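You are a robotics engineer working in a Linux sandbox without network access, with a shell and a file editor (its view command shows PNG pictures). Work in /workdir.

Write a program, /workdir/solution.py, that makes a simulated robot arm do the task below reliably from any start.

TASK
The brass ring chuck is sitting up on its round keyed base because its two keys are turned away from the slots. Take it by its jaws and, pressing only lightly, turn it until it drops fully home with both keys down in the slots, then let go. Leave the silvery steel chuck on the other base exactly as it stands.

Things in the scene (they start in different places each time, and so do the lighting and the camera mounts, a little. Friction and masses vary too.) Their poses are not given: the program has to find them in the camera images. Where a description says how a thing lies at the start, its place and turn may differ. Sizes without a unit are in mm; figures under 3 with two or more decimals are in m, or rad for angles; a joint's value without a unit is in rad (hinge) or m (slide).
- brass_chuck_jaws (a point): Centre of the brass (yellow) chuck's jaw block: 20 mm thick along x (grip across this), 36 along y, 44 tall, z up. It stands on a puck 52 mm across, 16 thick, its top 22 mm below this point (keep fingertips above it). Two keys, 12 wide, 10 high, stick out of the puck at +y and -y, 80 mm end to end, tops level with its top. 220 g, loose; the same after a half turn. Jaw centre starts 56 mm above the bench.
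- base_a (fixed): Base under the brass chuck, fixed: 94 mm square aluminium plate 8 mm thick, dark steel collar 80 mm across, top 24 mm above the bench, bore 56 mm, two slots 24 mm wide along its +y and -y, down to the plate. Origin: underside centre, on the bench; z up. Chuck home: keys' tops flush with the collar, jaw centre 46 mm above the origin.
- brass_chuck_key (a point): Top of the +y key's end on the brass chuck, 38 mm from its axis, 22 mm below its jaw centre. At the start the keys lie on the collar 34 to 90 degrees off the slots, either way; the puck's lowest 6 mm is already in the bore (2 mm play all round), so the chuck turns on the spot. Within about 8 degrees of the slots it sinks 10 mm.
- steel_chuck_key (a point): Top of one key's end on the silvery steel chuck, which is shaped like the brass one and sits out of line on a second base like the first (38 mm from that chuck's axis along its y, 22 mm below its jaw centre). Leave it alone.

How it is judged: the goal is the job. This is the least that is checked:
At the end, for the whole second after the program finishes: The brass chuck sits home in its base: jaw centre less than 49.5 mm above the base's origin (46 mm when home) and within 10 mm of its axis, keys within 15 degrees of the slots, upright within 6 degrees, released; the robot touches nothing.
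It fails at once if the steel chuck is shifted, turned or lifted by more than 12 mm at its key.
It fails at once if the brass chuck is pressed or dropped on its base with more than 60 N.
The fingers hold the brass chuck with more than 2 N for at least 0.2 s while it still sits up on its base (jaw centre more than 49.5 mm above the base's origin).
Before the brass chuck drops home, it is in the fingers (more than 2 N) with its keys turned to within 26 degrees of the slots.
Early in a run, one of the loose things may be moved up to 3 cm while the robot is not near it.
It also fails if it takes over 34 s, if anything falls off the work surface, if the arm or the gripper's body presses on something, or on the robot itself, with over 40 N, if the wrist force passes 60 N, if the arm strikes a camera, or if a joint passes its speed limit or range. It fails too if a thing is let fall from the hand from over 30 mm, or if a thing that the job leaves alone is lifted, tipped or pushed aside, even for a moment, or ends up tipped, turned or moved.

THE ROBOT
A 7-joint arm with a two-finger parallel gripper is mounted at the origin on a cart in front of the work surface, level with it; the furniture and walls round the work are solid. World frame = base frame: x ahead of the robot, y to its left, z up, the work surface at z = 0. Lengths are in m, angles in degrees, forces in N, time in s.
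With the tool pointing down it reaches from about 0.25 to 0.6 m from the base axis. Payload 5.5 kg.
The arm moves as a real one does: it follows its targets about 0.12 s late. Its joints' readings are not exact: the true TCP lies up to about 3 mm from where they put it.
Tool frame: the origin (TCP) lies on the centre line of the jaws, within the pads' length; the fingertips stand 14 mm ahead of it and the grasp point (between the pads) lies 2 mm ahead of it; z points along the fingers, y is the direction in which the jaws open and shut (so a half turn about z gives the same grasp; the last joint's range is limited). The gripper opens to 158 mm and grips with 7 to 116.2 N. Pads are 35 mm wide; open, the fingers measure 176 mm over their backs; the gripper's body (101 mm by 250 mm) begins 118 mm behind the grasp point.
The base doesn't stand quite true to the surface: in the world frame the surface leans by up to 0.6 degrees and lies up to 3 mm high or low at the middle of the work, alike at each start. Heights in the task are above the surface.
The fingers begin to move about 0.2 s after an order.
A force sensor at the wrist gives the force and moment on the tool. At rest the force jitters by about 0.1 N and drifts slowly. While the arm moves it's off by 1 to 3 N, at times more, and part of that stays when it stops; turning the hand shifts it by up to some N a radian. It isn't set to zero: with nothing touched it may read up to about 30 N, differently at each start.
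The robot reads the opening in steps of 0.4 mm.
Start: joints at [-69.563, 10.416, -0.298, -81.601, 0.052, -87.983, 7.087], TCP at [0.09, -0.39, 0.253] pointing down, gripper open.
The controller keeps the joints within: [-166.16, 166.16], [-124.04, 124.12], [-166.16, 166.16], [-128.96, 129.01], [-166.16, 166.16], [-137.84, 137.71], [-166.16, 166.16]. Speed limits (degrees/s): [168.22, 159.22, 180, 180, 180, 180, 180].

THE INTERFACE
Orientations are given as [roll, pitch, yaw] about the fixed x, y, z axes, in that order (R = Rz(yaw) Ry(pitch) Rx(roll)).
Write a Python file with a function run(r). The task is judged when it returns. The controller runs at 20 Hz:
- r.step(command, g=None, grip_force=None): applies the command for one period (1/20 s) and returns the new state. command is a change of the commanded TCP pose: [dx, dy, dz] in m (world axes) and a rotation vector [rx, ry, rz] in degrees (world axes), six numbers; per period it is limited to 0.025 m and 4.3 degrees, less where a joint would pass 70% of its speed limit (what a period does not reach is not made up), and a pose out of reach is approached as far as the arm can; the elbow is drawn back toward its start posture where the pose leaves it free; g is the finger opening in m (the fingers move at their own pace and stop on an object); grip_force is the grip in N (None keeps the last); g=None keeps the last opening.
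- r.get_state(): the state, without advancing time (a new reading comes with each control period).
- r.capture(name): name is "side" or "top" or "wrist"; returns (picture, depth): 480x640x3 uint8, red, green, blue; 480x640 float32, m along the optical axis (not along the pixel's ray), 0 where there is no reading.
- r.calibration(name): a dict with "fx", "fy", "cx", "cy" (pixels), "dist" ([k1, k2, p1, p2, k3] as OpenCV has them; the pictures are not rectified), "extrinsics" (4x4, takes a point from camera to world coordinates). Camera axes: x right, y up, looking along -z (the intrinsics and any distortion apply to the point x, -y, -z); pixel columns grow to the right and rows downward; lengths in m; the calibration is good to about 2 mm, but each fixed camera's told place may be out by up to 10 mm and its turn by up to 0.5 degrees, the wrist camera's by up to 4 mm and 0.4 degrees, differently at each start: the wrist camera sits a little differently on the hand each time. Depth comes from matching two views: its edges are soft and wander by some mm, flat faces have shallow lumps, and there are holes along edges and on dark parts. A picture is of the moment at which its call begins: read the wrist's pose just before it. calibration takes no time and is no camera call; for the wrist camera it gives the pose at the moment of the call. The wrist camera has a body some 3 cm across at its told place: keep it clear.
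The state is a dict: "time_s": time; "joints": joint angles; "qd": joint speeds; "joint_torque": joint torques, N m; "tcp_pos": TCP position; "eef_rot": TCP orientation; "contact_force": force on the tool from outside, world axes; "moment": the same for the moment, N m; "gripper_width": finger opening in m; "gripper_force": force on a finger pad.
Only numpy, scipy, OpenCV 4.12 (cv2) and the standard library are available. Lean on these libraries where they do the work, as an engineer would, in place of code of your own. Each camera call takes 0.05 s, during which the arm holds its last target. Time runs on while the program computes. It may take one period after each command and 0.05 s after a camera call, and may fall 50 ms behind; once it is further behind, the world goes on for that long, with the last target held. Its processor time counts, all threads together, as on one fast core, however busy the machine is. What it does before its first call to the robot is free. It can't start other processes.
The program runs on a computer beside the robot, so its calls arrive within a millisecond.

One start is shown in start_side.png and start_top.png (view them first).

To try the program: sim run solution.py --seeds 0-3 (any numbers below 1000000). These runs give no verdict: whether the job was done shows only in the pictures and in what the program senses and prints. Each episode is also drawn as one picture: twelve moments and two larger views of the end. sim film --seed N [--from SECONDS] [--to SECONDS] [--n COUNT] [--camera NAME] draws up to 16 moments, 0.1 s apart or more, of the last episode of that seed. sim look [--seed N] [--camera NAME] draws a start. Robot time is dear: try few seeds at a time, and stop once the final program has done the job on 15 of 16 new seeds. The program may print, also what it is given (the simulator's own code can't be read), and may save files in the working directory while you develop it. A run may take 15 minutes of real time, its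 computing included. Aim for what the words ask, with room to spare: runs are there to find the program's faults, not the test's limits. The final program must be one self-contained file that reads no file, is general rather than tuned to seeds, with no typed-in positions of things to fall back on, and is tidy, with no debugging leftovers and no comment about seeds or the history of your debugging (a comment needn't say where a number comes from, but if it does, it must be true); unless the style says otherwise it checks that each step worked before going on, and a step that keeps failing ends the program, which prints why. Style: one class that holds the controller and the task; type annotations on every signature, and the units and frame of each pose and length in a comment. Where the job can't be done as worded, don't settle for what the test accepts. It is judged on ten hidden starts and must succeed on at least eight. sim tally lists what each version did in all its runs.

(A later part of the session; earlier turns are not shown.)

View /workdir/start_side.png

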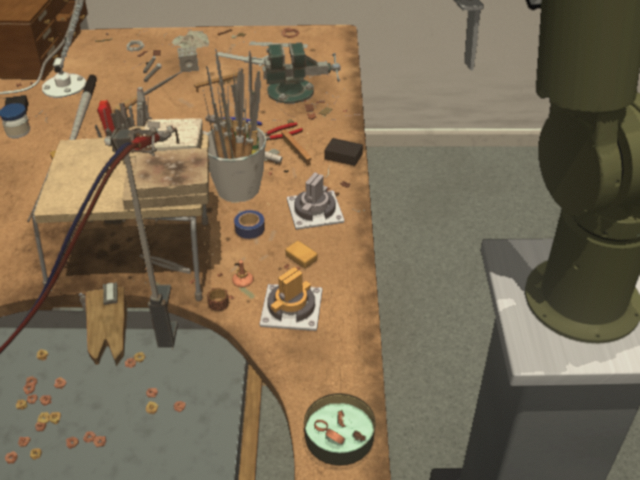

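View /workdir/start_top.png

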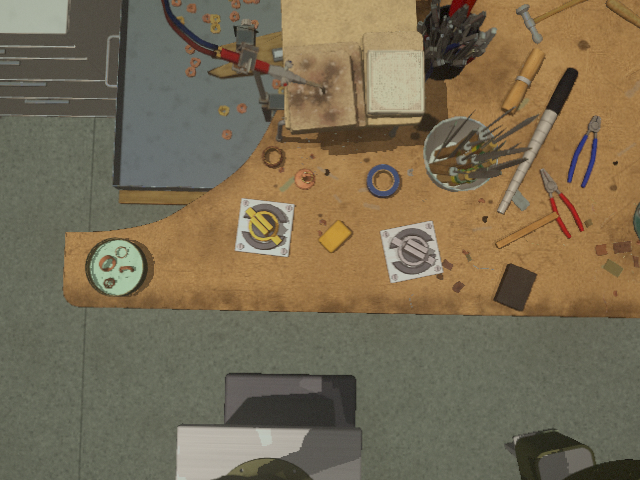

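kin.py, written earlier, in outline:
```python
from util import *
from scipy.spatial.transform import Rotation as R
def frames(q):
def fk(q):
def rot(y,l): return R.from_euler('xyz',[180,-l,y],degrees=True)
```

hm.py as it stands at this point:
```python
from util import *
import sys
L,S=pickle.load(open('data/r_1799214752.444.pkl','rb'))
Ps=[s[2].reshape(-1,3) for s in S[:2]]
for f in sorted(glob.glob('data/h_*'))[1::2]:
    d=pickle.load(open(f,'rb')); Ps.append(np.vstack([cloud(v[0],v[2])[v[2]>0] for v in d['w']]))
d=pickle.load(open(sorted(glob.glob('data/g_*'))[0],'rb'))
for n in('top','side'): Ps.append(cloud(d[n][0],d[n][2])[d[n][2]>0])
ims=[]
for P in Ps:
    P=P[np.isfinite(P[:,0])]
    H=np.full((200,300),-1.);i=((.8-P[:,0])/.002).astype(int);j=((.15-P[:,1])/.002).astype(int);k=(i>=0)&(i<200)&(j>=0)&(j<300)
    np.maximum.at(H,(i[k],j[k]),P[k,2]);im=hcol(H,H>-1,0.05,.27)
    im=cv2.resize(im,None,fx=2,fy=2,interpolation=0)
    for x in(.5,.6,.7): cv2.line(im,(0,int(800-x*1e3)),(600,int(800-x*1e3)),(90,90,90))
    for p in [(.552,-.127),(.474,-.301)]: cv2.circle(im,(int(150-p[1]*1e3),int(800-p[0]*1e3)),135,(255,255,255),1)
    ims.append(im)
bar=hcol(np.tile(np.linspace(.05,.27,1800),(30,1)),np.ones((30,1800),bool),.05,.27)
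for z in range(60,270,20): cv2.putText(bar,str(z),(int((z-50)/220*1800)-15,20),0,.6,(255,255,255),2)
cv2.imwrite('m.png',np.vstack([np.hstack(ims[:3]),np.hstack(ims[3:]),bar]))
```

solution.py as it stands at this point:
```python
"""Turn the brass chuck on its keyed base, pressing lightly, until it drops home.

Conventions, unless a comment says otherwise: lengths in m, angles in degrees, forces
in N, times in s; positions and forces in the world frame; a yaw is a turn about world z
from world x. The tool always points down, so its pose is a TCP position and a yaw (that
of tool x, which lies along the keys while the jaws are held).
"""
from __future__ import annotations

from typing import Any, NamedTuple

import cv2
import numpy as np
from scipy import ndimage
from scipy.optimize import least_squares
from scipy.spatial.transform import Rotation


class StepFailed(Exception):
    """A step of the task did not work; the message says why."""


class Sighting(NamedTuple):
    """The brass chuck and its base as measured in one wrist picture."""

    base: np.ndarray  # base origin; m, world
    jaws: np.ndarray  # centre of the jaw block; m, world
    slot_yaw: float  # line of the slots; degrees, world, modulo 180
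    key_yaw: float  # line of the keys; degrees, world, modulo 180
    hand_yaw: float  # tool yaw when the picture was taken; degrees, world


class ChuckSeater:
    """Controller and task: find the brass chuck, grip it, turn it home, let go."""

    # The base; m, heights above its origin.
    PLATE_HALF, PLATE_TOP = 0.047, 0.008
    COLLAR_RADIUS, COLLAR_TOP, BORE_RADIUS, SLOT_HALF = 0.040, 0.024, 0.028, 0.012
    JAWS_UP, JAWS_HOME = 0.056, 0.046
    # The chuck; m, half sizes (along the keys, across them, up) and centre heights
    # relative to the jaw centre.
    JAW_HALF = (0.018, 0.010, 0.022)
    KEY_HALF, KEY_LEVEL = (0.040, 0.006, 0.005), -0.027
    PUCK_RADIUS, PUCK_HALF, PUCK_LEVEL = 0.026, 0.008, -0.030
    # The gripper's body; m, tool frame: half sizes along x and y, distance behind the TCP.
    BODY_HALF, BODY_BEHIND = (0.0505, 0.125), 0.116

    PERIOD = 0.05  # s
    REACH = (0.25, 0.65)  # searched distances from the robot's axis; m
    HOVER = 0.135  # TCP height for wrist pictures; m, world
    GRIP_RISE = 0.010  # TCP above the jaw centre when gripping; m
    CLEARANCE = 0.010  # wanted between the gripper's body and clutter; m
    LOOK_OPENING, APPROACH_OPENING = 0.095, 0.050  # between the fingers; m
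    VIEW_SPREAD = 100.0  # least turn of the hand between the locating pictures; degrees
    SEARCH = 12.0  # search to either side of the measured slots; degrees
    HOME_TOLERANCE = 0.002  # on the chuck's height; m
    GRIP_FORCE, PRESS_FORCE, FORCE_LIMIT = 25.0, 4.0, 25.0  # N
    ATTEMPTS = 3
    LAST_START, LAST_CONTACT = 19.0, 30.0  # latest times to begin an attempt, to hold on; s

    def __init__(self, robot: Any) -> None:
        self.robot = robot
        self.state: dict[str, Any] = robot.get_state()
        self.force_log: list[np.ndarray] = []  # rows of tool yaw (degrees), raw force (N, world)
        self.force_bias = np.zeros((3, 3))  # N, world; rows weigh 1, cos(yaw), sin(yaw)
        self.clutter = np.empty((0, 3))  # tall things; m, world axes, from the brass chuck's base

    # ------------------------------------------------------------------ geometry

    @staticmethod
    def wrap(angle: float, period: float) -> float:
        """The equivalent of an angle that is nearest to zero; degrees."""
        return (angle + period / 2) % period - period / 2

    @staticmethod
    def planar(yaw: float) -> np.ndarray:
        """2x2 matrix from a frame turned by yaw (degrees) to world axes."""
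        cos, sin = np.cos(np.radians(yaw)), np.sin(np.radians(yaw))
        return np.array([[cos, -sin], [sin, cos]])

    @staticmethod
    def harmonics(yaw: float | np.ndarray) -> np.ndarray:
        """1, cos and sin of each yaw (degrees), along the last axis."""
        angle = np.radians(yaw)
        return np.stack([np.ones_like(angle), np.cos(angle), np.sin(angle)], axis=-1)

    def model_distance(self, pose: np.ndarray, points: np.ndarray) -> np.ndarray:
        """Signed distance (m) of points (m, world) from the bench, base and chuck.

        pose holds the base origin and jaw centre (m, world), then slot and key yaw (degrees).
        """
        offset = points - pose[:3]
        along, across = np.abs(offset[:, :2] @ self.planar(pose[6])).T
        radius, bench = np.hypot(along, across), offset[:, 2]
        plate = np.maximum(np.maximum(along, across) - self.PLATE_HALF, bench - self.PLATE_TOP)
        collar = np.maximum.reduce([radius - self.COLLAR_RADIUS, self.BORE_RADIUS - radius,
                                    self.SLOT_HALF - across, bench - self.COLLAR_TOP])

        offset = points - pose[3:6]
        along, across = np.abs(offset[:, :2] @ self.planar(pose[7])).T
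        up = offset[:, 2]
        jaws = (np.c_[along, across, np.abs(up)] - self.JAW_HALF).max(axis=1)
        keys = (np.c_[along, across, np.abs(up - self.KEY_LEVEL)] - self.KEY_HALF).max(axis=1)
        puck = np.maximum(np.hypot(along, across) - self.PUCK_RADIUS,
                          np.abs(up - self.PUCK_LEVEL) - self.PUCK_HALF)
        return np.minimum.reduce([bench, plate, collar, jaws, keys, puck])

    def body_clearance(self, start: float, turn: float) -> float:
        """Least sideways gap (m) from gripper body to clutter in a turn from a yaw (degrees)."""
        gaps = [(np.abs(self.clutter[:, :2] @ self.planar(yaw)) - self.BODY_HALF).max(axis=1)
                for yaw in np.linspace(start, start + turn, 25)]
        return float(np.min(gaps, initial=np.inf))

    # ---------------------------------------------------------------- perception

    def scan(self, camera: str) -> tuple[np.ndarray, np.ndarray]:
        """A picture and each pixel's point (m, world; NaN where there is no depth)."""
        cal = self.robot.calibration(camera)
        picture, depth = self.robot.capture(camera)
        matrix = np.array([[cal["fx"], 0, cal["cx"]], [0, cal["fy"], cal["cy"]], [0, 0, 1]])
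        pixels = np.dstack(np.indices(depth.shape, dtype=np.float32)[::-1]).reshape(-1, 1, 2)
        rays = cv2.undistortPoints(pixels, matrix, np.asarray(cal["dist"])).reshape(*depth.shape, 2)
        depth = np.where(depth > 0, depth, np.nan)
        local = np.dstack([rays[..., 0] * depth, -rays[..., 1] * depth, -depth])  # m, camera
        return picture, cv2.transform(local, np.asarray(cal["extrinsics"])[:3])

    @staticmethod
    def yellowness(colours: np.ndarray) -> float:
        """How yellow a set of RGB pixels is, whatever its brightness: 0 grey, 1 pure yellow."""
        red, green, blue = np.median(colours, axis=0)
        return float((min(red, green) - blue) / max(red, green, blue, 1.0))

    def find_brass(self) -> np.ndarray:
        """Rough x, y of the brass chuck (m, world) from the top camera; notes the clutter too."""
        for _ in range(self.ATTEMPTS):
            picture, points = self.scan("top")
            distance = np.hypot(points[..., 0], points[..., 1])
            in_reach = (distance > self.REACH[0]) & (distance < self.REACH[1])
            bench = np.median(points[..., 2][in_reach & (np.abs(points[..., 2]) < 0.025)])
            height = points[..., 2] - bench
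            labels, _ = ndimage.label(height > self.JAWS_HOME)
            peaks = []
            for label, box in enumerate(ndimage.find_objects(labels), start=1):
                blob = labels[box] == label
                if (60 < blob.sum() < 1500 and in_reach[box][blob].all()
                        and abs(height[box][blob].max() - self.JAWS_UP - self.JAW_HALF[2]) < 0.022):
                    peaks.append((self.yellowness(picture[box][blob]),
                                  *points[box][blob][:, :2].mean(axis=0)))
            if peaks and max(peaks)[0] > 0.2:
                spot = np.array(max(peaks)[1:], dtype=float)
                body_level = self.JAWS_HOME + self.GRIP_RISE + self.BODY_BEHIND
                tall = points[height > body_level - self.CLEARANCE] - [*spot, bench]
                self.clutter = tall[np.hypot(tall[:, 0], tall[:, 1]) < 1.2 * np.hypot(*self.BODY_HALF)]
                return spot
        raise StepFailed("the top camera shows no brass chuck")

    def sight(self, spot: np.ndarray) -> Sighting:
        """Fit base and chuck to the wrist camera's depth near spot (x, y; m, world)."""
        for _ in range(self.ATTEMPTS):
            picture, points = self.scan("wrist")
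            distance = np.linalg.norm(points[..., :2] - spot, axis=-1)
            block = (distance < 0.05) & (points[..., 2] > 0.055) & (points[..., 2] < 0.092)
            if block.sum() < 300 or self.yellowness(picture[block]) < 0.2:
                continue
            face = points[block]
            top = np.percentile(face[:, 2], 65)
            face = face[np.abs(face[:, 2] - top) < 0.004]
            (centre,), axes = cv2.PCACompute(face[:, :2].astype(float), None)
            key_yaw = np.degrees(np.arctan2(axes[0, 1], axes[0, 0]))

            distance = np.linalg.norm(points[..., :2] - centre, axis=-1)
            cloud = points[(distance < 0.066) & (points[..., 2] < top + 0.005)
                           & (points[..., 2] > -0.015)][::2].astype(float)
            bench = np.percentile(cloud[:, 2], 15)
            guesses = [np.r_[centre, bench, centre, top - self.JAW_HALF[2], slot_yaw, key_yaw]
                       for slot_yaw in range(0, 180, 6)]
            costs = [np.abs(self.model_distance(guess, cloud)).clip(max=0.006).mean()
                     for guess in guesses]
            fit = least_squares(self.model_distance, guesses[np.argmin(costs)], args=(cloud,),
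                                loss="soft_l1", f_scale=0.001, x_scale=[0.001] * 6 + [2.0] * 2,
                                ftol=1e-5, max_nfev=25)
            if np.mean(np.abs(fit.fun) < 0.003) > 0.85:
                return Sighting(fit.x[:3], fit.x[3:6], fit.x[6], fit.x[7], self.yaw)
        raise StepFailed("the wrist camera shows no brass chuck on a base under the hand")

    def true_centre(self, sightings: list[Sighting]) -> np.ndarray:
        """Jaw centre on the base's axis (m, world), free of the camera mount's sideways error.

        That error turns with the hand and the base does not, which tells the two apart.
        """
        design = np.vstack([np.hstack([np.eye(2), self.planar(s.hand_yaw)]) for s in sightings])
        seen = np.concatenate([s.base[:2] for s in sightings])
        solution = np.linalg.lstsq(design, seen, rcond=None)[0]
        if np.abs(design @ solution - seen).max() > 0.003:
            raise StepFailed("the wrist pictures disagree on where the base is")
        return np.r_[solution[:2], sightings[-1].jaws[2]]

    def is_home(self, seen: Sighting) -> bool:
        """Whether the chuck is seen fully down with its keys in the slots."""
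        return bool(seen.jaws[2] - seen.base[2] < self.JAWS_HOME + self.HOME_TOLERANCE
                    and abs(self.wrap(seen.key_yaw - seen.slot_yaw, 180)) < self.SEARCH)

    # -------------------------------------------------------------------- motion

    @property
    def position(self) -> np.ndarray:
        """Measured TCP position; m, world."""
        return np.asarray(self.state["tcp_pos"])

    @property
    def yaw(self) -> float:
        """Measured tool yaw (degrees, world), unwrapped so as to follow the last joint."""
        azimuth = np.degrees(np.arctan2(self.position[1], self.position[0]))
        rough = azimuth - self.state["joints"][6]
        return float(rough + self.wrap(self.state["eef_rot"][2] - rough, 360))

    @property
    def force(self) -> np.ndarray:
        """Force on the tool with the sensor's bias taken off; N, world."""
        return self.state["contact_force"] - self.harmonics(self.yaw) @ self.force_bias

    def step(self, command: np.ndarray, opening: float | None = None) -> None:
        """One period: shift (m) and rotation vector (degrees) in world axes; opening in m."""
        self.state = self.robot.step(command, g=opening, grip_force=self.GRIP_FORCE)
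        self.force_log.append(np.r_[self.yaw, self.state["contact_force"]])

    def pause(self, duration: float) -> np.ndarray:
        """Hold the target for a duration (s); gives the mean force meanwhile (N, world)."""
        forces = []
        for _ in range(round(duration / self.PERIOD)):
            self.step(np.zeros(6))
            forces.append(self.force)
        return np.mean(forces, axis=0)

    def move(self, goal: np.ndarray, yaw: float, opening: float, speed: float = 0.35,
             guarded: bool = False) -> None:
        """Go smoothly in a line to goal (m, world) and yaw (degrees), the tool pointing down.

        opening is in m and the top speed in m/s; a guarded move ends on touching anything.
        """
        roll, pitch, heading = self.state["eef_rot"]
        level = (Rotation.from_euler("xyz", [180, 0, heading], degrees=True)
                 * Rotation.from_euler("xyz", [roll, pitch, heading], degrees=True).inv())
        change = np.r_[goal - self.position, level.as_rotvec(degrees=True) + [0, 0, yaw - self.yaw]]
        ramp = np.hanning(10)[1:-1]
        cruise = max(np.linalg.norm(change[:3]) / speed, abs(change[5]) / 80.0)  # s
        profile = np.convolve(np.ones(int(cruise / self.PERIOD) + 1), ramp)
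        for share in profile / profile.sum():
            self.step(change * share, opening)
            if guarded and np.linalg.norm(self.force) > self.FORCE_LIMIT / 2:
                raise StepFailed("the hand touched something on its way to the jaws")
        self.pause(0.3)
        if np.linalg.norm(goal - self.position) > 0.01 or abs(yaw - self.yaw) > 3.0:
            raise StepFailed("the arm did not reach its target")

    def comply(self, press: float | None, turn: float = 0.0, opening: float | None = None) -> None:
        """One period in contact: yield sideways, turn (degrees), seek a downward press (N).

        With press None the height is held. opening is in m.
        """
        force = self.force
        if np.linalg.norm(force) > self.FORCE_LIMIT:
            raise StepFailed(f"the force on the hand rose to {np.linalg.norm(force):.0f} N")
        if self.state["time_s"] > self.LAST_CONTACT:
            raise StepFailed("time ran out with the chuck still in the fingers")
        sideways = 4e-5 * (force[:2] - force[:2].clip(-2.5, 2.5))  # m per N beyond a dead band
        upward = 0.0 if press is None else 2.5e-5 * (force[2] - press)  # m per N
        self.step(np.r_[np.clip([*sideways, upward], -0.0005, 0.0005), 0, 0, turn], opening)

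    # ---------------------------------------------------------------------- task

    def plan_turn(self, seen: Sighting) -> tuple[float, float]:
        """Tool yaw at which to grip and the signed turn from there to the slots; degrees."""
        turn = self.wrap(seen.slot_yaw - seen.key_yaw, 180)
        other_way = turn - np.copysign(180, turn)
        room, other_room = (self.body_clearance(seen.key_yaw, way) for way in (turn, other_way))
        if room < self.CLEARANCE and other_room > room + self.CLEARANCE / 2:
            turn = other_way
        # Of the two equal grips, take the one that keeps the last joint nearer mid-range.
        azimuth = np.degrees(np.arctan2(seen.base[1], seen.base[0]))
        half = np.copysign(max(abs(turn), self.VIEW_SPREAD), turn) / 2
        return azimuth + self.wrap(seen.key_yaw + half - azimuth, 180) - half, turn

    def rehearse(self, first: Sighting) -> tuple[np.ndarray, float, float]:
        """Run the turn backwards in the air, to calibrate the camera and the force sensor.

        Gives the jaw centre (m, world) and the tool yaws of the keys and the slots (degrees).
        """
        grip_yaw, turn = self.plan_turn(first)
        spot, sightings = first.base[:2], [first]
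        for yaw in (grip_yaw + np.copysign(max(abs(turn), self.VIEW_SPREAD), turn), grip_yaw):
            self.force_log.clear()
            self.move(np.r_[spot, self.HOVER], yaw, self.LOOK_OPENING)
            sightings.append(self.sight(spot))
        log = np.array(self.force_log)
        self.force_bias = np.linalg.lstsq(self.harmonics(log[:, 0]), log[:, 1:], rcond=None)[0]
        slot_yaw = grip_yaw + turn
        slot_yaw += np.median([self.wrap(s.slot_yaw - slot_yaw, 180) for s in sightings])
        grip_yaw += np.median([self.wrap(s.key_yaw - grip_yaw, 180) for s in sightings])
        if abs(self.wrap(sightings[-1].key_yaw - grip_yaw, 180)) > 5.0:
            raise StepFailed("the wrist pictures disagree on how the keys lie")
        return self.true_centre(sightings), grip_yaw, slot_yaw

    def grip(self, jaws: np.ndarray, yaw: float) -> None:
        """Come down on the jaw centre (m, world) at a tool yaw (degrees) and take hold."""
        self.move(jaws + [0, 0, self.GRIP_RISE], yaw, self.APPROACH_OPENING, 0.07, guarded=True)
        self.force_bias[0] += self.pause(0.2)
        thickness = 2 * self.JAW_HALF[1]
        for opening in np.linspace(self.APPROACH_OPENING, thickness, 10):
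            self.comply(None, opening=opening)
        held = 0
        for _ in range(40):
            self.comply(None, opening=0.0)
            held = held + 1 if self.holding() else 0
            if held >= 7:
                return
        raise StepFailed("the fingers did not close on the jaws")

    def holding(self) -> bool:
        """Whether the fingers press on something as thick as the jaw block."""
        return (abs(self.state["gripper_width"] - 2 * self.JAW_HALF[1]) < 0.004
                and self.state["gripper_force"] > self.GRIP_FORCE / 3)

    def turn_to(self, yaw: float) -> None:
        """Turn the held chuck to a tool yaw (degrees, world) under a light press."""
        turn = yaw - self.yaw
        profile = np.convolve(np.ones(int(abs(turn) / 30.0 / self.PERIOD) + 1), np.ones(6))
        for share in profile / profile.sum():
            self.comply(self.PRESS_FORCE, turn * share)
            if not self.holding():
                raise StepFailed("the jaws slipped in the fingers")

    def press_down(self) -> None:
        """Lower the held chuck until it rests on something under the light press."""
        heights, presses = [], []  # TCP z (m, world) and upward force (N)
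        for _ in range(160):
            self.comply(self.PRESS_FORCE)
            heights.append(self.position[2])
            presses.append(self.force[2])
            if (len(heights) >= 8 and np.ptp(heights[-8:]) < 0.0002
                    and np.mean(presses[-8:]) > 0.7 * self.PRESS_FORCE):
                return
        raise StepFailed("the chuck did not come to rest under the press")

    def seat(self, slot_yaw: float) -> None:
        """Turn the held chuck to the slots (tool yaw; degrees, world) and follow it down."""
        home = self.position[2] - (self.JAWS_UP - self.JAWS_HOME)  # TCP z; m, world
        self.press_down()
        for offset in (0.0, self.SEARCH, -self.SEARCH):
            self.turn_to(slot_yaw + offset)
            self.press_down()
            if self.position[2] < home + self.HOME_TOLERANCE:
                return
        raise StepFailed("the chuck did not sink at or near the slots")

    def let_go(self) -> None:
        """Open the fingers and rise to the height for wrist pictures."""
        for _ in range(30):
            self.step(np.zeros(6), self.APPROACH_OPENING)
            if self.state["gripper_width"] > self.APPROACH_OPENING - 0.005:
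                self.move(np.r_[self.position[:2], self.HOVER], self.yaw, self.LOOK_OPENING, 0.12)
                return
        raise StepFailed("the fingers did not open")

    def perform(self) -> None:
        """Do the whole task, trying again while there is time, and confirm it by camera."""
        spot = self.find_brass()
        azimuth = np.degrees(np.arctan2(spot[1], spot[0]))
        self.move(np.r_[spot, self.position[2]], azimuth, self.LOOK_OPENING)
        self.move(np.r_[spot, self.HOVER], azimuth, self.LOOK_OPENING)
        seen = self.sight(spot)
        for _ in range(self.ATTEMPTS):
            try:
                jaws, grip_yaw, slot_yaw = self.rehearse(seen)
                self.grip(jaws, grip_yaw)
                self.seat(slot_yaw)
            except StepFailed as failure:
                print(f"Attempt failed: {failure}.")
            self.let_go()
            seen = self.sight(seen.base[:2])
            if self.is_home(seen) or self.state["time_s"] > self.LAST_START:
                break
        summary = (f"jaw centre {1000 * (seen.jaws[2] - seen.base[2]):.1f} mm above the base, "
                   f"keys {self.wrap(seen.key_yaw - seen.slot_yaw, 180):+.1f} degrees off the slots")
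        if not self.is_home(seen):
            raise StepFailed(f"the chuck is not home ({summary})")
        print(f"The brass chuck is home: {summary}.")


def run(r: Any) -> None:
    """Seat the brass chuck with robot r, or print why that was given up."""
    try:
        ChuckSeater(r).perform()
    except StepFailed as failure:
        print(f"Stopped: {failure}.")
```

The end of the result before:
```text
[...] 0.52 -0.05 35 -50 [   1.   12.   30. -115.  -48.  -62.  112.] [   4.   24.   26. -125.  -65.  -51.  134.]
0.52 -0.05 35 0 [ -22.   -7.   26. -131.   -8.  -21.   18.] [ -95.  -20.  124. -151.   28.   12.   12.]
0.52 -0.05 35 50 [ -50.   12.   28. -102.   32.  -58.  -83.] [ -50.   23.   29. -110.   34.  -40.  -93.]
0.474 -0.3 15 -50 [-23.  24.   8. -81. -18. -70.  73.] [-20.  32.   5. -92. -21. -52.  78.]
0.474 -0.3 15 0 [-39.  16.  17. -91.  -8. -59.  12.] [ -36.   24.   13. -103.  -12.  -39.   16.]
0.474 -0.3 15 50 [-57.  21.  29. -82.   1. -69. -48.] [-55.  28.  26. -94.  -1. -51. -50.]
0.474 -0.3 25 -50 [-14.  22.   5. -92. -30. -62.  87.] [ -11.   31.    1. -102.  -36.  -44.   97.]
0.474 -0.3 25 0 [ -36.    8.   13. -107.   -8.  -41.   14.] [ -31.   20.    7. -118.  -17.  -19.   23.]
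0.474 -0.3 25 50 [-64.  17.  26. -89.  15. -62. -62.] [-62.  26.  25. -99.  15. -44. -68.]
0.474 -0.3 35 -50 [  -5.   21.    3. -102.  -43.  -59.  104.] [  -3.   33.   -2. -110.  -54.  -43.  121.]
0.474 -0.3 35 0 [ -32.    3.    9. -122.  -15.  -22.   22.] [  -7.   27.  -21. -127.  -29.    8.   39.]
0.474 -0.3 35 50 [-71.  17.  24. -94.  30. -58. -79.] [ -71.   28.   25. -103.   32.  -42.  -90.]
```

```bash
cd /workdir; cat > solution.py <<'E'
"""Turn the brass chuck on its keyed base, pressing lightly, until it drops home.

Conventions, unless a comment says otherwise: lengths in m, angles in degrees, forces in N,
times in s, all in the world frame. A pose is the TCP's [x, y, z, roll, pitch, yaw]. A yaw is a
turn about world z from world x. A lean tips the hand back about the fingers' closing axis.
"""
from __future__ import annotations

from itertools import product
from typing import Any, NamedTuple

import cv2
import numpy as np
from scipy import ndimage, signal
from scipy.optimize import least_squares
from scipy.spatial.transform import Rotation


class StepFailed(Exception):
    """A step of the task did not work; the message says why."""


class Sighting(NamedTuple):
    """The brass chuck and its base as the wrist camera measures them."""

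    base: np.ndarray  # base origin; m, world
    jaws: np.ndarray  # centre of the jaw block; m, world
    slot_yaw: float  # line of the slots; degrees, world, modulo 180
    key_yaw: float  # line of the keys; degrees, world, modulo 180


class Stroke(NamedTuple):
    """One grip of the jaws and the turn made with it."""

    start: float  # tool yaw; degrees, world
    end: float  # tool yaw; degrees, world
    lean: float  # degrees from upright
    width: float  # of the jaw block between the fingers; m


class ChuckSeater:
    """Controller and task: find the brass chuck, grip it, turn it home, let go."""

    # The base; m, base frame.
    PLATE_HALF, PLATE_TOP = 0.047, 0.008
    COLLAR_RADIUS, COLLAR_TOP, BORE_RADIUS, SLOT_HALF = 0.040, 0.024, 0.028, 0.012
    JAWS_UP, JAWS_HOME = 0.056, 0.046
    # The chuck; m, half sizes (along the keys, across them, up) and levels from the jaw centre.
    JAW_HALF = (0.018, 0.010, 0.022)
    KEY_HALF, KEY_LEVEL = (0.040, 0.006, 0.005), -0.027
    PUCK_RADIUS, PUCK_HALF, PUCK_LEVEL = 0.026, 0.008, -0.030
    # Opposite corners of the gripper's body, the flange and the camera; m, tool frame.
    HAND_BOXES = (((-0.031, -0.125, -0.250), (0.031, 0.125, -0.116)),
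                  ((-0.051, -0.051, -0.320), (0.051, 0.051, -0.240)),
                  ((0.056, -0.042, -0.243), (0.096, -0.002, -0.203)))
    # The arm.
    SHOULDER = (0.0, 0.0, 0.312)  # m, world
    WRIST = (0.0, 0.0, -0.430)  # m, tool frame
    LEAST_EXTENSION = 0.39  # shoulder to wrist, to keep the elbow within its range; m
    YAW_RANGE = 140.0  # used to either side of the last joint's middle; degrees
    YAW_LOSS = 2.2  # degrees of that range given up for each degree of lean
    REACH = (0.25, 0.65)  # searched distances from the robot's axis; m
    PERIOD = 0.05  # s
    FAST, SLOW = 0.35, 0.06  # TCP speeds; m/s
    FREE_TURN, HELD_TURN = 75.0, 30.0  # degrees/s

    # The clutter map; m, world.
    MAP_CORNER, MAP_CELL, MAP_SHAPE = (-0.2, -1.0), 0.003, (400, 667)
    HEIGHT_ALLOWANCE = 1.15  # factor on heights, since depth reads thin tall things short
    CLEARANCES = (0.015, 0.009, 0.006)  # sideways from hand to clutter, best first; m

    HOVER = 0.175  # TCP height for pictures and for swinging the hand round; m, world
    GRIP_RISE, FREE_RISE = 0.010, 0.055  # TCP above the jaw centre: gripping, fingers clear; m
    LOOK_OPENING, SPARE_OPENING = 0.095, 0.030  # fingers: for pictures, beyond the jaws; m
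    LEANS = (0, 10, 15, 20, 25, 30)  # degrees
    VIEW_TURN = 50.0  # hand to either side of straight ahead for pictures; degrees
    LAST_STROKE = 22.0  # least distance from the slots at which to regrip; degrees
    SEARCH = 12.0  # search to either side of the measured slots; degrees
    HOME_TOLERANCE = 0.002  # on the chuck's height; m
    GRIP_FORCE, PRESS_FORCE, FORCE_LIMIT = 25.0, 4.0, 25.0  # N
    ATTEMPTS = 3
    LAST_START, LAST_CONTACT = 18.0, 30.0  # latest times to begin an attempt, to hold on; s

    def __init__(self, robot: Any) -> None:
        self.robot = robot
        self.hand = np.vstack([self.fill_box(*box) for box in self.HAND_BOXES])  # m, tool frame
        self.heights = np.zeros(self.MAP_SHAPE, np.float32)  # top of the clutter; m, world
        self.station = np.zeros(3)  # where the hand can swing round and see the chuck; m, world
        self.free_states: list[dict[str, Any]] = []  # readings taken with nothing touched
        self.force_bias = np.zeros((2, 3))  # N; the parts fixed in the world and in the tool
        self.state: dict[str, Any] = robot.get_state()

    # ------------------------------------------------------------------ geometry

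    @staticmethod
    def wrap(angle: float, period: float) -> float:
        """The equivalent of an angle that is nearest to zero; degrees."""
        return (angle + period / 2) % period - period / 2

    @staticmethod
    def bearing(vector: np.ndarray) -> float:
        """Yaw of a vector given in world axes; degrees."""
        return float(np.degrees(np.arctan2(vector[1], vector[0])))

    @staticmethod
    def planar(yaw: float) -> np.ndarray:
        """2x2 matrix from a frame turned by yaw (degrees) to world axes."""
        return Rotation.from_euler("z", yaw, degrees=True).as_matrix()[:2, :2]

    @staticmethod
    def rotation(angles: np.ndarray) -> Rotation:
        """Tool to world rotation for each roll, pitch, yaw (degrees)."""
        return Rotation.from_euler("xyz", angles, degrees=True)

    @staticmethod
    def pose_at(position: np.ndarray, yaw: float, lean: float = 0.0) -> np.ndarray:
        """Pose pointing down at a position (m, world), with a yaw and a lean (degrees)."""
        return np.r_[position, 180.0, -lean, yaw]

    @staticmethod
    def fill_box(low: tuple[float, ...], high: tuple[float, ...]) -> np.ndarray:
        """Points at most 12 mm apart that fill the box between two corners (m, any frame)."""
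        axes = [np.linspace(a, b, int((b - a) / 0.012) + 2) for a, b in zip(low, high)]
        return np.array(list(product(*axes)))

    def model_distance(self, model: np.ndarray, points: np.ndarray) -> np.ndarray:
        """Signed distance (m) of points (m, world) from the bench, base and chuck.

        model holds the base origin and jaw centre (m, world), then slot and key yaw (degrees).
        """
        offset = points - model[:3]
        along, across = np.abs(offset[:, :2] @ self.planar(model[6])).T
        radius, bench = np.hypot(along, across), offset[:, 2]
        plate = np.maximum(np.maximum(along, across) - self.PLATE_HALF, bench - self.PLATE_TOP)
        collar = np.maximum.reduce([radius - self.COLLAR_RADIUS, self.BORE_RADIUS - radius,
                                    self.SLOT_HALF - across, bench - self.COLLAR_TOP])

        offset = points - model[3:6]
        along, across = np.abs(offset[:, :2] @ self.planar(model[7])).T
        up = offset[:, 2]
        jaws = (np.c_[along, across, np.abs(up)] - self.JAW_HALF).max(axis=1)
        keys = (np.c_[along, across, np.abs(up - self.KEY_LEVEL)] - self.KEY_HALF).max(axis=1)
        puck = np.maximum(np.hypot(along, across) - self.PUCK_RADIUS,
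                          np.abs(up - self.PUCK_LEVEL) - self.PUCK_HALF)
        return np.minimum.reduce([bench, plate, collar, jaws, keys, puck])

    # ---------------------------------------------------------------- perception

    def scan(self, camera: str) -> tuple[np.ndarray, np.ndarray]:
        """A picture and each pixel's point (m, world; NaN where there is no depth)."""
        cal = self.robot.calibration(camera)
        picture, depth = self.robot.capture(camera)
        matrix = np.array([[cal["fx"], 0, cal["cx"]], [0, cal["fy"], cal["cy"]], [0, 0, 1]])
        pixels = np.dstack(np.indices(depth.shape, dtype=np.float32)[::-1]).reshape(-1, 1, 2)
        rays = cv2.undistortPoints(pixels, matrix, np.asarray(cal["dist"])).reshape(*depth.shape, 2)
        depth = np.where(depth > 0, depth, np.nan)
        local = np.dstack([rays[..., 0] * depth, -rays[..., 1] * depth, -depth])  # m, camera
        return picture, cv2.transform(local, np.asarray(cal["extrinsics"])[:3])

    @staticmethod
    def yellowness(colours: np.ndarray) -> float:
        """How yellow a set of RGB pixels is, whatever its brightness: 0 grey, 1 pure yellow."""
        red, green, blue = np.median(colours, axis=0)
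        return float((min(red, green) - blue) / max(red, green, blue, 1.0))

    def survey(self) -> tuple[np.ndarray, np.ndarray]:
        """The brass chuck's base origin, roughly, and the scene's points from above; m, world."""
        for _ in range(self.ATTEMPTS):
            picture, points = self.scan("top")
            ahead = points[..., 0] > self.REACH[0]
            in_reach = ahead & (np.hypot(points[..., 0], points[..., 1]) < self.REACH[1])
            bench = np.median(points[..., 2][in_reach & (np.abs(points[..., 2]) < 0.025)])
            height = points[..., 2] - bench
            labels, _ = ndimage.label(height > self.JAWS_HOME)
            peaks = []
            for label, box in enumerate(ndimage.find_objects(labels), start=1):
                blob = labels[box] == label
                if (60 < blob.sum() < 1500 and in_reach[box][blob].all()
                        and abs(height[box][blob].max() - self.JAWS_UP - self.JAW_HALF[2]) < 0.022):
                    peaks.append((self.yellowness(picture[box][blob]),
                                  *points[box][blob][:, :2].mean(axis=0)))
            if peaks and max(peaks)[0] > 0.2:
                return np.array([*max(peaks)[1:], bench], dtype=float), points[ahead]
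        raise StepFailed("the top camera shows no brass chuck")

    def sight(self, spot: np.ndarray) -> Sighting:
        """Fit base and chuck to the wrist depth near spot (m, world); map the clutter in view."""
        for _ in range(self.ATTEMPTS):
            picture, points = self.scan("wrist")
            forward = self.rotation(self.pose[3:]).apply([1, 0, 0])
            self.map_clutter(points[(points - self.pose[:3]) @ forward > 0.045])  # past the hand

            distance = np.linalg.norm(points[..., :2] - spot[:2], axis=-1)
            block = (distance < 0.05) & (points[..., 2] > 0.050) & (points[..., 2] < 0.092)
            if block.sum() < 300 or self.yellowness(picture[block]) < 0.2:
                continue
            face = points[block]
            top = np.percentile(face[:, 2], 65)
            face = face[np.abs(face[:, 2] - top) < 0.004]
            (centre,), axes = cv2.PCACompute(face[:, :2].astype(float), None)

            distance = np.linalg.norm(points[..., :2] - centre, axis=-1)
            cloud = points[(distance < 0.066) & (points[..., 2] < top + 0.005)
                           & (points[..., 2] > -0.015)][::2].astype(float)
            bench = np.percentile(cloud[:, 2], 15)
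            guesses = [np.r_[centre, bench, centre, top - self.JAW_HALF[2], slot_yaw,
                             self.bearing(axes[0])] for slot_yaw in range(0, 180, 6)]
            costs = [np.abs(self.model_distance(guess, cloud)).clip(max=0.006).mean()
                     for guess in guesses]
            fit = least_squares(self.model_distance, guesses[np.argmin(costs)], args=(cloud,),
                                loss="soft_l1", f_scale=0.001, x_scale=[0.001] * 6 + [2.0] * 2,
                                ftol=1e-5, max_nfev=25)
            if np.mean(np.abs(fit.fun) < 0.003) > 0.85:
                return Sighting(fit.x[:3], fit.x[3:6], fit.x[6], fit.x[7])
        raise StepFailed("the wrist camera shows no brass chuck on a base under the hand")

    def locate(self, spot: np.ndarray) -> Sighting:
        """Measure the chuck near spot (m, world) with the hand turned one way and the other.

        The camera mount's error turns with the hand and the base does not, so it drops out.
        """
        ahead = self.bearing(self.station)
        side = np.copysign(self.VIEW_TURN, self.pose[5] - ahead)
        views, design = [], []
        for yaw in (ahead + side, ahead - side):
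            if abs(yaw - self.pose[5]) > 3.0:
                self.move([(self.pose_at(self.station, yaw), self.FAST)], self.LOOK_OPENING)
            views.append(self.sight(spot))
            design.append([np.eye(2), self.planar(self.pose[5])])
        first, second = views
        centre, mount_error = np.linalg.solve(
            np.block(design), np.r_[first.base[:2], second.base[:2]]).reshape(2, 2)
        slot_gap = self.wrap(second.slot_yaw - first.slot_yaw, 180)
        key_gap = self.wrap(second.key_yaw - first.key_yaw, 180)
        if np.linalg.norm(mount_error) > 0.012 or max(abs(slot_gap), abs(key_gap)) > 7.0:
            raise StepFailed("the two wrist pictures disagree")
        return Sighting(np.r_[centre, second.base[2]], np.r_[centre, second.jaws[2]],
                        first.slot_yaw + slot_gap / 2, first.key_yaw + key_gap / 2)

    def is_home(self, seen: Sighting) -> bool:
        """Whether the chuck is seen fully down with its keys in the slots."""
        return bool(seen.jaws[2] - seen.base[2] < self.JAWS_HOME + self.HOME_TOLERANCE
                    and abs(self.wrap(seen.key_yaw - seen.slot_yaw, 180)) < self.SEARCH)

    # ------------------------------------------------------------------ planning

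    def cells(self, points: np.ndarray) -> tuple[np.ndarray, np.ndarray]:
        """Rows and columns of the clutter map under points (m, world)."""
        index = ((points[..., :2] - self.MAP_CORNER) / self.MAP_CELL).astype(int)
        index = index.clip(0, np.subtract(self.MAP_SHAPE, 1))
        return index[..., 0], index[..., 1]

    def map_clutter(self, points: np.ndarray) -> None:
        """Enter the tall ones among points (m, world) in the clutter map."""
        tall = points[points[:, 2] > self.JAWS_UP]
        np.maximum.at(self.heights, self.cells(tall), self.HEIGHT_ALLOWANCE * tall[:, 2])

    def widened(self, margin: float) -> np.ndarray:
        """The clutter map with everything grown sideways by a margin (m)."""
        size = 2 * round(margin / self.MAP_CELL) + 1
        return cv2.dilate(self.heights, cv2.getStructuringElement(cv2.MORPH_ELLIPSE, (size, size)))

    def fits(self, heights: np.ndarray, pose: np.ndarray) -> bool:
        """Whether the elbow allows a pose and the hand then stays above heights (m, world)."""
        matrix = self.rotation(pose[3:]).as_matrix()
        hand = self.hand @ matrix.T + pose[:3]
        extension = np.linalg.norm(matrix @ self.WRIST + pose[:3] - self.SHOULDER)
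        return bool(extension > self.LEAST_EXTENSION
                    and np.all(hand[:, 2] > heights[self.cells(hand)]))

    def choose_station(self, spot: np.ndarray) -> np.ndarray:
        """The place above spot, or nearer the robot, where the hand can swing round; m, world."""
        heights = self.widened(2 * self.CLEARANCES[0])
        for retreat in np.linspace(0.0, 0.08, 9):
            place = np.r_[spot[:2] * (1 - retreat / np.linalg.norm(spot[:2])), self.HOVER]
            if all(self.fits(heights, self.pose_at(place, yaw)) for yaw in range(0, 360, 15)):
                return place
        raise StepFailed("there is no room for the hand above the brass chuck")

    def plan_turn(self, seen: Sighting, turn: float,
                  heights: np.ndarray) -> tuple[float, list[Stroke]]:
        """Cost and strokes of the best way to turn the chuck (degrees) above heights (m, world).

        Regrips, leans and grips on the jaw block's ends cost extra; no way at all costs infinity.
        """
        lowest = seen.base + [0, 0, self.JAWS_HOME + self.GRIP_RISE]  # TCP; m, world
        middle = self.pose[5] + self.state["joints"][6]  # tool yaw with the last joint at zero
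        aligned = middle + self.wrap(seen.key_yaw - middle, 180)
        stages = np.linspace(0.0, turn, int(abs(turn) / 2.5) + 2)
        grips = []
        for quarter, lean in product(range(-2, 3), self.LEANS):
            yaws = aligned + 90 * quarter + stages
            free = [abs(yaw - middle) < self.YAW_RANGE - self.YAW_LOSS * lean
                    and self.fits(heights, self.pose_at(lowest, yaw, lean)) for yaw in yaws]
            on_ends = quarter % 2
            width = 2 * self.JAW_HALF[0 if on_ends else 1]
            grips.append((yaws, free, lean, width, 1 + lean / 60 + 0.8 * on_ends))

        best = [(abs(turn) / 120, [])] + [(np.inf, [])] * (len(stages) - 1)
        for first, stage in enumerate(stages):
            if first > 0 and abs(turn - stage) < self.LAST_STROKE:
                break
            so_far, strokes = best[first]
            for yaws, free, lean, width, cost in grips:
                for last in range(first, len(stages)):
                    if not free[last]:
                        break
                    if so_far + cost < best[last][0]:
                        stroke = Stroke(yaws[first], yaws[last], lean, width)
                        best[last] = (so_far + cost, strokes + [stroke])
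        return best[-1]

    def plan(self, seen: Sighting) -> list[Stroke]:
        """The strokes that bring the keys to the slots with the hand clear of the clutter."""
        turn = self.wrap(seen.slot_yaw - seen.key_yaw, 180)
        for margin in self.CLEARANCES:
            heights = self.widened(margin)
            _, strokes = min(self.plan_turn(seen, way, heights)
                             for way in (turn, turn - np.copysign(180, turn)))
            if 0 < len(strokes) <= 2:
                return strokes
        raise StepFailed("the clutter leaves the hand no room to turn the chuck")

    # -------------------------------------------------------------------- motion

    @property
    def pose(self) -> np.ndarray:
        """Measured pose (m, degrees, world), with roll near 180 and yaw near the arm's bearing."""
        roll, pitch, yaw = self.state["eef_rot"]
        ahead = self.bearing(self.state["tcp_pos"])
        return np.r_[self.state["tcp_pos"], roll % 360, pitch, ahead + self.wrap(yaw - ahead, 360)]

    @property
    def force(self) -> np.ndarray:
        """Force on the tool with the sensor's bias taken off; N, world."""
        turning = self.rotation(self.state["eef_rot"]).apply(self.force_bias[1])
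        return self.state["contact_force"] - self.force_bias[0] - turning

    def calibrate_force(self) -> None:
        """Fit the force sensor's bias to the readings taken in free air."""
        turns = self.rotation(np.array([s["eef_rot"] for s in self.free_states])).as_matrix()
        design = np.dstack([np.broadcast_to(np.eye(3), turns.shape), turns]).reshape(-1, 6)
        forces = np.concatenate([s["contact_force"] for s in self.free_states])
        self.force_bias = np.linalg.lstsq(design, forces, rcond=0.01)[0].reshape(2, 3)

    def step(self, command: np.ndarray, opening: float | None = None) -> None:
        """One period: shift (m) and rotation vector (degrees) in world axes; opening in m."""
        self.state = self.robot.step(command, g=opening, grip_force=self.GRIP_FORCE)

    def pause(self, duration: float) -> np.ndarray:
        """Hold the target for a duration (s); gives the mean force meanwhile (N, world)."""
        forces = []
        for _ in range(round(duration / self.PERIOD)):
            self.step(np.zeros(6))
            forces.append(self.force)
        return np.mean(forces, axis=0)

    def move(self, legs: list[tuple[np.ndarray, float]], opening: float | None = None,
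             guarded: bool = False) -> None:
        """Go smoothly along legs, each a pose (m, degrees, world) and a speed (m/s).

        opening is in m; a guarded move is given up on touching anything.
        """
        goal, rates = self.pose, []
        for pose, speed in legs:
            change, goal = pose - goal, pose
            duration = max(np.linalg.norm(change[:3]) / speed,
                           np.linalg.norm(change[3:]) / self.FREE_TURN)
            periods = int(duration / self.PERIOD) + 1
            rates += [change / periods] * periods
        ramp = np.hanning(10)[:-1, None]
        path = self.pose + signal.convolve2d(rates, ramp / ramp.sum()).cumsum(axis=0)
        turns = self.rotation(path[1:, 3:]) * self.rotation(path[:-1, 3:]).inv()
        for command in np.c_[np.diff(path[:, :3], axis=0), turns.as_rotvec(degrees=True)]:
            self.step(command, opening)
            if guarded and np.linalg.norm(self.force) > self.FORCE_LIMIT / 2:
                raise StepFailed("the hand touched something on its way to the jaws")
            self.free_states.append(self.state)
        self.pause(0.25)
        miss = np.abs(goal - self.pose)
        if miss[:3].max() > 0.005 or miss[3:].max() > 3.0:
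            raise StepFailed("the arm did not reach its target")

    def comply(self, press: float | None, turn: float = 0.0, opening: float | None = None) -> None:
        """One period in contact: yield sideways, turn (degrees), seek a downward press (N).

        With press None the height is held. opening is in m.
        """
        force = self.force
        if np.linalg.norm(force) > self.FORCE_LIMIT:
            raise StepFailed(f"the force on the hand rose to {np.linalg.norm(force):.0f} N")
        if self.state["time_s"] > self.LAST_CONTACT:
            raise StepFailed("time ran out with the chuck still in the fingers")
        sideways = 4e-5 * (force[:2] - force[:2].clip(-2.5, 2.5))  # m per N beyond a dead band
        upward = 0.0 if press is None else 2.5e-5 * (force[2] - press)  # m per N
        self.step(np.r_[np.clip([*sideways, upward], -0.0005, 0.0005), 0, 0, turn], opening)

    # ---------------------------------------------------------------------- task

    def holding(self, width: float) -> bool:
        """Whether the fingers press on something of this width (m)."""
        return (abs(self.state["gripper_width"] - width) < 0.003
                and self.state["gripper_force"] > self.GRIP_FORCE / 3)

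    def grip(self, jaws: np.ndarray, stroke: Stroke) -> None:
        """Come down from the station on the jaw centre (m, world) and take hold for a stroke."""
        ready, above, down = (self.pose_at(place, stroke.start, stroke.lean) for place in (
            self.station, jaws + [0, 0, self.FREE_RISE], jaws + [0, 0, self.GRIP_RISE]))
        wide = stroke.width + self.SPARE_OPENING
        self.move([(ready, self.FAST)], wide)
        self.calibrate_force()
        self.move([(above, self.FAST / 2), (down, self.SLOW)], guarded=True)
        self.force_bias[0] += self.pause(0.2)
        for opening in np.linspace(wide, stroke.width, 10):
            self.comply(None, opening=opening)
        held = 0
        for _ in range(40):
            self.comply(None, opening=0.0)
            held = held + 1 if self.holding(stroke.width) else 0
            if held >= 5:
                return
        raise StepFailed("the fingers did not close on the jaws")

    def press_down(self) -> None:
        """Lower the held chuck until it rests on something under the light press."""
        levels, presses = [], []  # TCP z (m, world) and upward force (N)
        for _ in range(160):
            self.comply(self.PRESS_FORCE)
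            levels.append(self.pose[2])
            presses.append(self.force[2])
            if (len(levels) >= 8 and np.ptp(levels[-8:]) < 0.0002
                    and np.mean(presses[-8:]) > 0.7 * self.PRESS_FORCE):
                return
        raise StepFailed("the chuck did not come to rest under the press")

    def turn_to(self, yaw: float, width: float) -> None:
        """Turn the chuck, held by a width (m), to a tool yaw (degrees, world), pressing lightly."""
        turn = yaw - self.pose[5]
        periods = int(abs(turn) / self.HELD_TURN / self.PERIOD) + 1
        profile = np.convolve(np.ones(periods), np.ones(6))
        for share in np.pad(profile / profile.sum(), (0, 3)):
            self.comply(self.PRESS_FORCE, turn * share)
            if not self.holding(width):
                raise StepFailed("the jaws slipped in the fingers")

    def seat(self, stroke: Stroke, home: float) -> None:
        """Follow the chuck down to TCP height home (m, world), searching round the stroke's end."""
        for offset in (0.0, self.SEARCH, -self.SEARCH):
            if offset:
                self.turn_to(stroke.end + offset, stroke.width)
            self.press_down()
            if self.pose[2] < home + self.HOME_TOLERANCE:
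                return
        raise StepFailed("the chuck did not sink at or near the slots")

    def let_go(self, upright: bool) -> None:
        """Open the fingers and rise to the station, there standing the hand upright or not."""
        if self.state["gripper_force"] > 1.0 or self.state["gripper_width"] < 2.5 * self.JAW_HALF[0]:
            wide = max(self.state["gripper_width"], 2 * self.JAW_HALF[1]) + self.SPARE_OPENING
            for _ in range(30):
                self.step(np.zeros(6), wide)
                if self.state["gripper_width"] > wide - self.SPARE_OPENING / 3:
                    break
            else:
                raise StepFailed("the fingers did not open")
        clear = self.pose + [0, 0, self.FREE_RISE, 0, 0, 0]
        away = self.pose_at(self.station, clear[5], 0.0 if upright else -clear[4])
        self.move([(clear, 2 * self.SLOW), (away, self.FAST / 2)])

    def turn_home(self, seen: Sighting) -> None:
        """Make the planned strokes; ends with the chuck home and still held."""
        for count, stroke in enumerate(self.plan(seen)):
            if count:
                self.let_go(upright=False)
            self.grip(seen.jaws, stroke)
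            home = self.pose[2] - (seen.jaws[2] - seen.base[2] - self.JAWS_HOME)  # m, world
            self.press_down()
            self.turn_to(stroke.end, stroke.width)
        self.seat(stroke, home)

    def perform(self) -> None:
        """Do the whole task, trying again while there is time, and confirm it by camera."""
        spot, scene = self.survey()
        self.map_clutter(scene - [0, 0, spot[2]])
        self.station = self.choose_station(spot)
        ahead = self.bearing(self.station)
        view = self.pose_at(self.station, ahead - self.VIEW_TURN)
        overhead = np.r_[view[:2], self.pose[2], view[3:]]
        self.move([(overhead, self.FAST), (view, self.FAST / 2)], self.LOOK_OPENING)
        for _ in range(self.ATTEMPTS):
            try:
                self.heights.fill(0.0)
                seen = self.locate(spot)
                self.map_clutter(scene + seen.base - spot)  # less the top camera's offset
                self.turn_home(seen)
            except StepFailed as failure:
                print(f"Attempt failed: {failure}.")
            self.let_go(upright=True)
            yaw = np.clip(self.pose[5], ahead - self.VIEW_TURN, ahead + self.VIEW_TURN)
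            self.move([(self.pose_at(self.station, yaw), self.FAST)], self.LOOK_OPENING)
            seen = self.sight(spot)
            if self.is_home(seen) or self.state["time_s"] > self.LAST_START:
                break
        summary = (f"jaw centre {1000 * (seen.jaws[2] - seen.base[2]):.1f} mm above the base, keys "
                   f"{self.wrap(seen.key_yaw - seen.slot_yaw, 180):+.1f} degrees off the slots")
        if not self.is_home(seen):
            raise StepFailed(f"the chuck is not home ({summary})")
        print(f"The brass chuck is home: {summary}.")


def run(r: Any) -> None:
    """Seat the brass chuck with robot r, or print why that was given up."""
    try:
        ChuckSeater(r).perform()
    except StepFailed as failure:
        print(f"Stopped: {failure}.")
E
cat > mc.py <<'E'
from kin import *
from solution import *
import time
np.set_printoptions(precision=0)
class Rb:
    def get_state(s): return {}
c=ChuckSeater(Rb())
L,Sc=pickle.load(open('data/r_1799214752.444.pkl','rb'))
P=Sc[0][2]; c.map_clutter(P[P[...,0]>.25]); top=c.heights.copy()
for f in sorted(glob.glob('data/h_*'))[:2]:
    for cal,im,de,st in pickle.load(open(f,'rb'))['w']:
        W=cloud(cal,de)[de>0]; c.map_clutter(W[(W-st['tcp_pos'])@c.rotation(st['eef_rot']).apply([1,0,0])>.045])
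c.map_clutter(P[P[...,0]>.25]-[.006,0,0]); full=c.heights.copy()
rng=np.random.default_rng(0)
for x,y in[(.552,-.127),(.535,-.06),(.535,-.13),(.52,-.2),(.51,-.1),(.495,-.08),(.474,-.301),(.51,.03),(.41,0)]:
  for k in range(5):
    slot=rng.uniform(55,125); key=slot+rng.choice([-1,1])*rng.uniform(34,90)
    if k==0: slot,key=107,168
    c.heights=top; st=c.choose_station(np.array([x,y,0])); c.heights=full; az=c.bearing(st)
    q=follow(S[0]['joints'],[.09,-.39,.253,-77,0],[*st,az+50,0])[-1]
    c.state={'tcp_pos':st,'eef_rot':[180,0,az+50],'joints':q}; t=time.time()
    try: pl=c.plan(Sighting(np.array([x,y,-.004]),np.array([x,y,.052]),slot,key))
    except StepFailed: print(x,y,int(slot),int(key),'NONE'); continue
    t=time.time()-t; a=[*st,az+50,0]; Q=[]
    for s in pl:
        for b in([*st,s.start,s.lean],[x,y,.056,s.start,s.lean],[x,y,.052,s.end,s.lean],[*st,s.end,s.lean]):
            o=follow(q,a,b,12); q=o[-1]; a=b; Q.append(o)
    Q=abs(np.vstack(Q))
    print(x,y,int(slot),int(key),'ret %.2f'%(np.hypot(x,y)-np.hypot(*st[:2])),[(int(s.start),int(s.end),s.lean,s.width) for s in pl],'t %.2f'%t,Q.max(0)[[3,4,6]],int(Q[:,5].min()))
E
python3 mc.py
```

```text
0.552 -0.127 107 168 ret 0.02 [(-11, -41, 25, 0.02), (48, 17, 20, 0.036)] t 0.24 [120.  33.  73.] 19
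0.552 -0.127 56 -23 ret 0.02 [(-23, -42, 25, 0.02), (47, -33, 20, 0.036)] t 0.23 [121.  42.  82.] 21
0.552 -0.127 118 193 ret 0.02 [(13, 47, 20, 0.02), (-42, 28, 25, 0.036)] t 0.24 [128.  53.  91.] 19
0.552 -0.127 93 179 ret 0.02 [(0, -42, 25, 0.02), (47, 3, 20, 0.036)] t 0.24 [117.  23.  71.] 19
0.552 -0.127 112 194 ret 0.02 [(14, -43, 25, 0.02), (46, 22, 20, 0.036)] t 0.24 [114.  17.  72.] 19
0.535 -0.06 107 168 ret 0.02 [(-12, -46, 10, 0.02), (43, 17, 15, 0.036)] t 0.11 [106.  20.  65.] 39
0.535 -0.06 67 2 ret 0.02 [(2, 37, 10, 0.02), (-52, -22, 10, 0.036)] t 0.12 [105.  25.  76.] 47
0.535 -0.06 75 133 ret 0.02 [(43, -14, 15, 0.036)] t 0.11 [108.  15.  49.] 37
0.535 -0.06 56 -14 ret 0.02 [(-14, 27, 10, 0.02), (27, 56, 30, 0.02)] t 0.11 [117.  26.  84.] 27
0.535 -0.06 100 31 ret 0.02 [(-58, 10, 15, 0.036)] t 0.12 [113.  29.  89.] 37
0.535 -0.13 107 168 ret 0.00 [(-12, -36, 15, 0.02), (53, 17, 20, 0.036)] t 0.12 [107.  21.  74.] 36
0.535 -0.13 102 173 ret 0.00 [(-6, -40, 20, 0.02), (49, 12, 15, 0.036)] t 0.12 [114.  26.  64.] 28
0.535 -0.13 103 144 ret 0.00 [(-35, -40, 20, 0.02), (49, 13, 15, 0.036)] t 0.12 [114.  32.  67.] 33
0.535 -0.13 105 42 ret 0.00 [(42, 54, 20, 0.02), (-35, 15, 15, 0.036)] t 0.12 [110.  26.  71.] 38
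0.535 -0.13 76 -7 ret 0.00 [(-7, 49, 15, 0.02), (-40, -13, 20, 0.036)] t 0.12 [119.  38.  72.] 28
0.52 -0.2 107 168 ret 0.00 [(-11, 27, 25, 0.02), (-62, 17, 25, 0.036)] t 0.36 [130.  55. 104.] 18
0.52 -0.2 95 27 ret 0.00 [(27, 30, 30, 0.02), (-59, 5, 25, 0.036)] t 0.23 [128.  52.  99.] 17
0.52 -0.2 78 22 ret 0.00 [(22, 30, 30, 0.02), (-59, -11, 25, 0.036)] t 0.23 [128.  52. 100.] 17
0.52 -0.2 117 48 ret 0.00 [(-41, 27, 25, 0.036)] t 0.24 [124.  42.  72.] 18
0.52 -0.2 60 -19 ret 0.00 [(-19, -61, 25, 0.02), (28, -29, 25, 0.036)] t 0.35 [120.  29.  82.] 18
0.51 -0.1 107 168 ret 0.00 [(-12, -38, 10, 0.02), (51, 17, 0, 0.036)] t 0.11 [106.  18.  52.] 45
0.51 -0.1 59 6 ret 0.00 [(6, 59, 10, 0.02)] t 0.11 [105.  14.  61.] 46
0.51 -0.1 65 144 ret 0.00 [(-35, 65, 15, 0.02)] t 0.11 [115.  25.  70.] 36
0.51 -0.1 71 34 ret 0.00 [(34, 71, 25, 0.02)] t 0.11 [111.  18.  90.] 38
0.51 -0.1 83 122 ret 0.00 [(32, -6, 10, 0.036)] t 0.11 [105.  14.  36.] 44
0.495 -0.08 107 168 ret 0.00 [(-12, -46, 0, 0.02), (-46, -73, 25, 0.02)] t 0.10 [125.  49. 119.] 35
0.495 -0.08 102 188 ret 0.00 [(8, -38, 0, 0.02), (51, 12, 0, 0.036)] t 0.11 [97. 17. 44.] 61
0.495 -0.08 80 40 ret 0.00 [(40, 80, 30, 0.02)] t 0.11 [112.  28. 102.] 40
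0.495 -0.08 99 157 ret 0.00 [(67, 9, 15, 0.036)] t 0.11 [114.  12.  76.] 36
0.495 -0.08 121 183 ret 0.00 [(3, -58, 10, 0.02)] t 0.11 [110.  18.  75.] 44
0.474 -0.301 107 168 ret 0.00 [(-11, -73, 15, 0.02)] t 0.11 [101.  15.  63.] 39
0.474 -0.301 121 181 ret 0.00 [(1, -58, 10, 0.02)] t 0.11 [94. 15. 42.] 48
0.474 -0.301 108 44 ret 0.00 [(44, -71, 15, 0.02)] t 0.11 [100.  15.  75.] 39
0.474 -0.301 110 52 ret 0.00 [(52, -69, 20, 0.02)] t 0.11 [106.  15.  87.] 29
0.474 -0.301 106 192 ret 0.00 [(12, -73, 15, 0.02)] t 0.11 [100.  15.  62.] 39
0.51 0.03 107 168 ret 0.00 [(-12, -73, 0, 0.02)] t 0.11 [93. 15. 89.] 61
0.51 0.03 119 154 ret 0.00 [(-25, -60, 0, 0.02)] t 0.10 [93. 15. 78.] 61
0.51 0.03 115 204 ret 0.00 [(24, -64, 0, 0.02)] t 0.10 [95. 18. 81.] 61
0.51 0.03 122 33 ret 0.00 [(33, -57, 0, 0.02)] t 0.11 [96. 18. 75.] 61
0.51 0.03 117 37 ret 0.00 [(37, -62, 10, 0.02)] t 0.10 [109.  20.  93.] 44
0.41 0 107 168 ret 0.00 [(-12, -73, 0, 0.02)] t 0.08 [114.   9.  88.] 53
0.41 0 119 70 ret 0.00 [(-109, -60, 0, 0.02)] t 0.09 [113.   9. 125.] 53
0.41 0 92 178 ret 0.00 [(-1, -87, 0, 0.02)] t 0.08 [114.  10. 101.] 53
0.41 0 57 -17 ret 0.00 [(-17, 57, 0, 0.02)] t 0.08 [117.  11.  44.] 53
0.41 0 98 172 ret 0.00 [(-7, -81, 0, 0.02)] t 0.08 [114.  10.  96.] 53
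```

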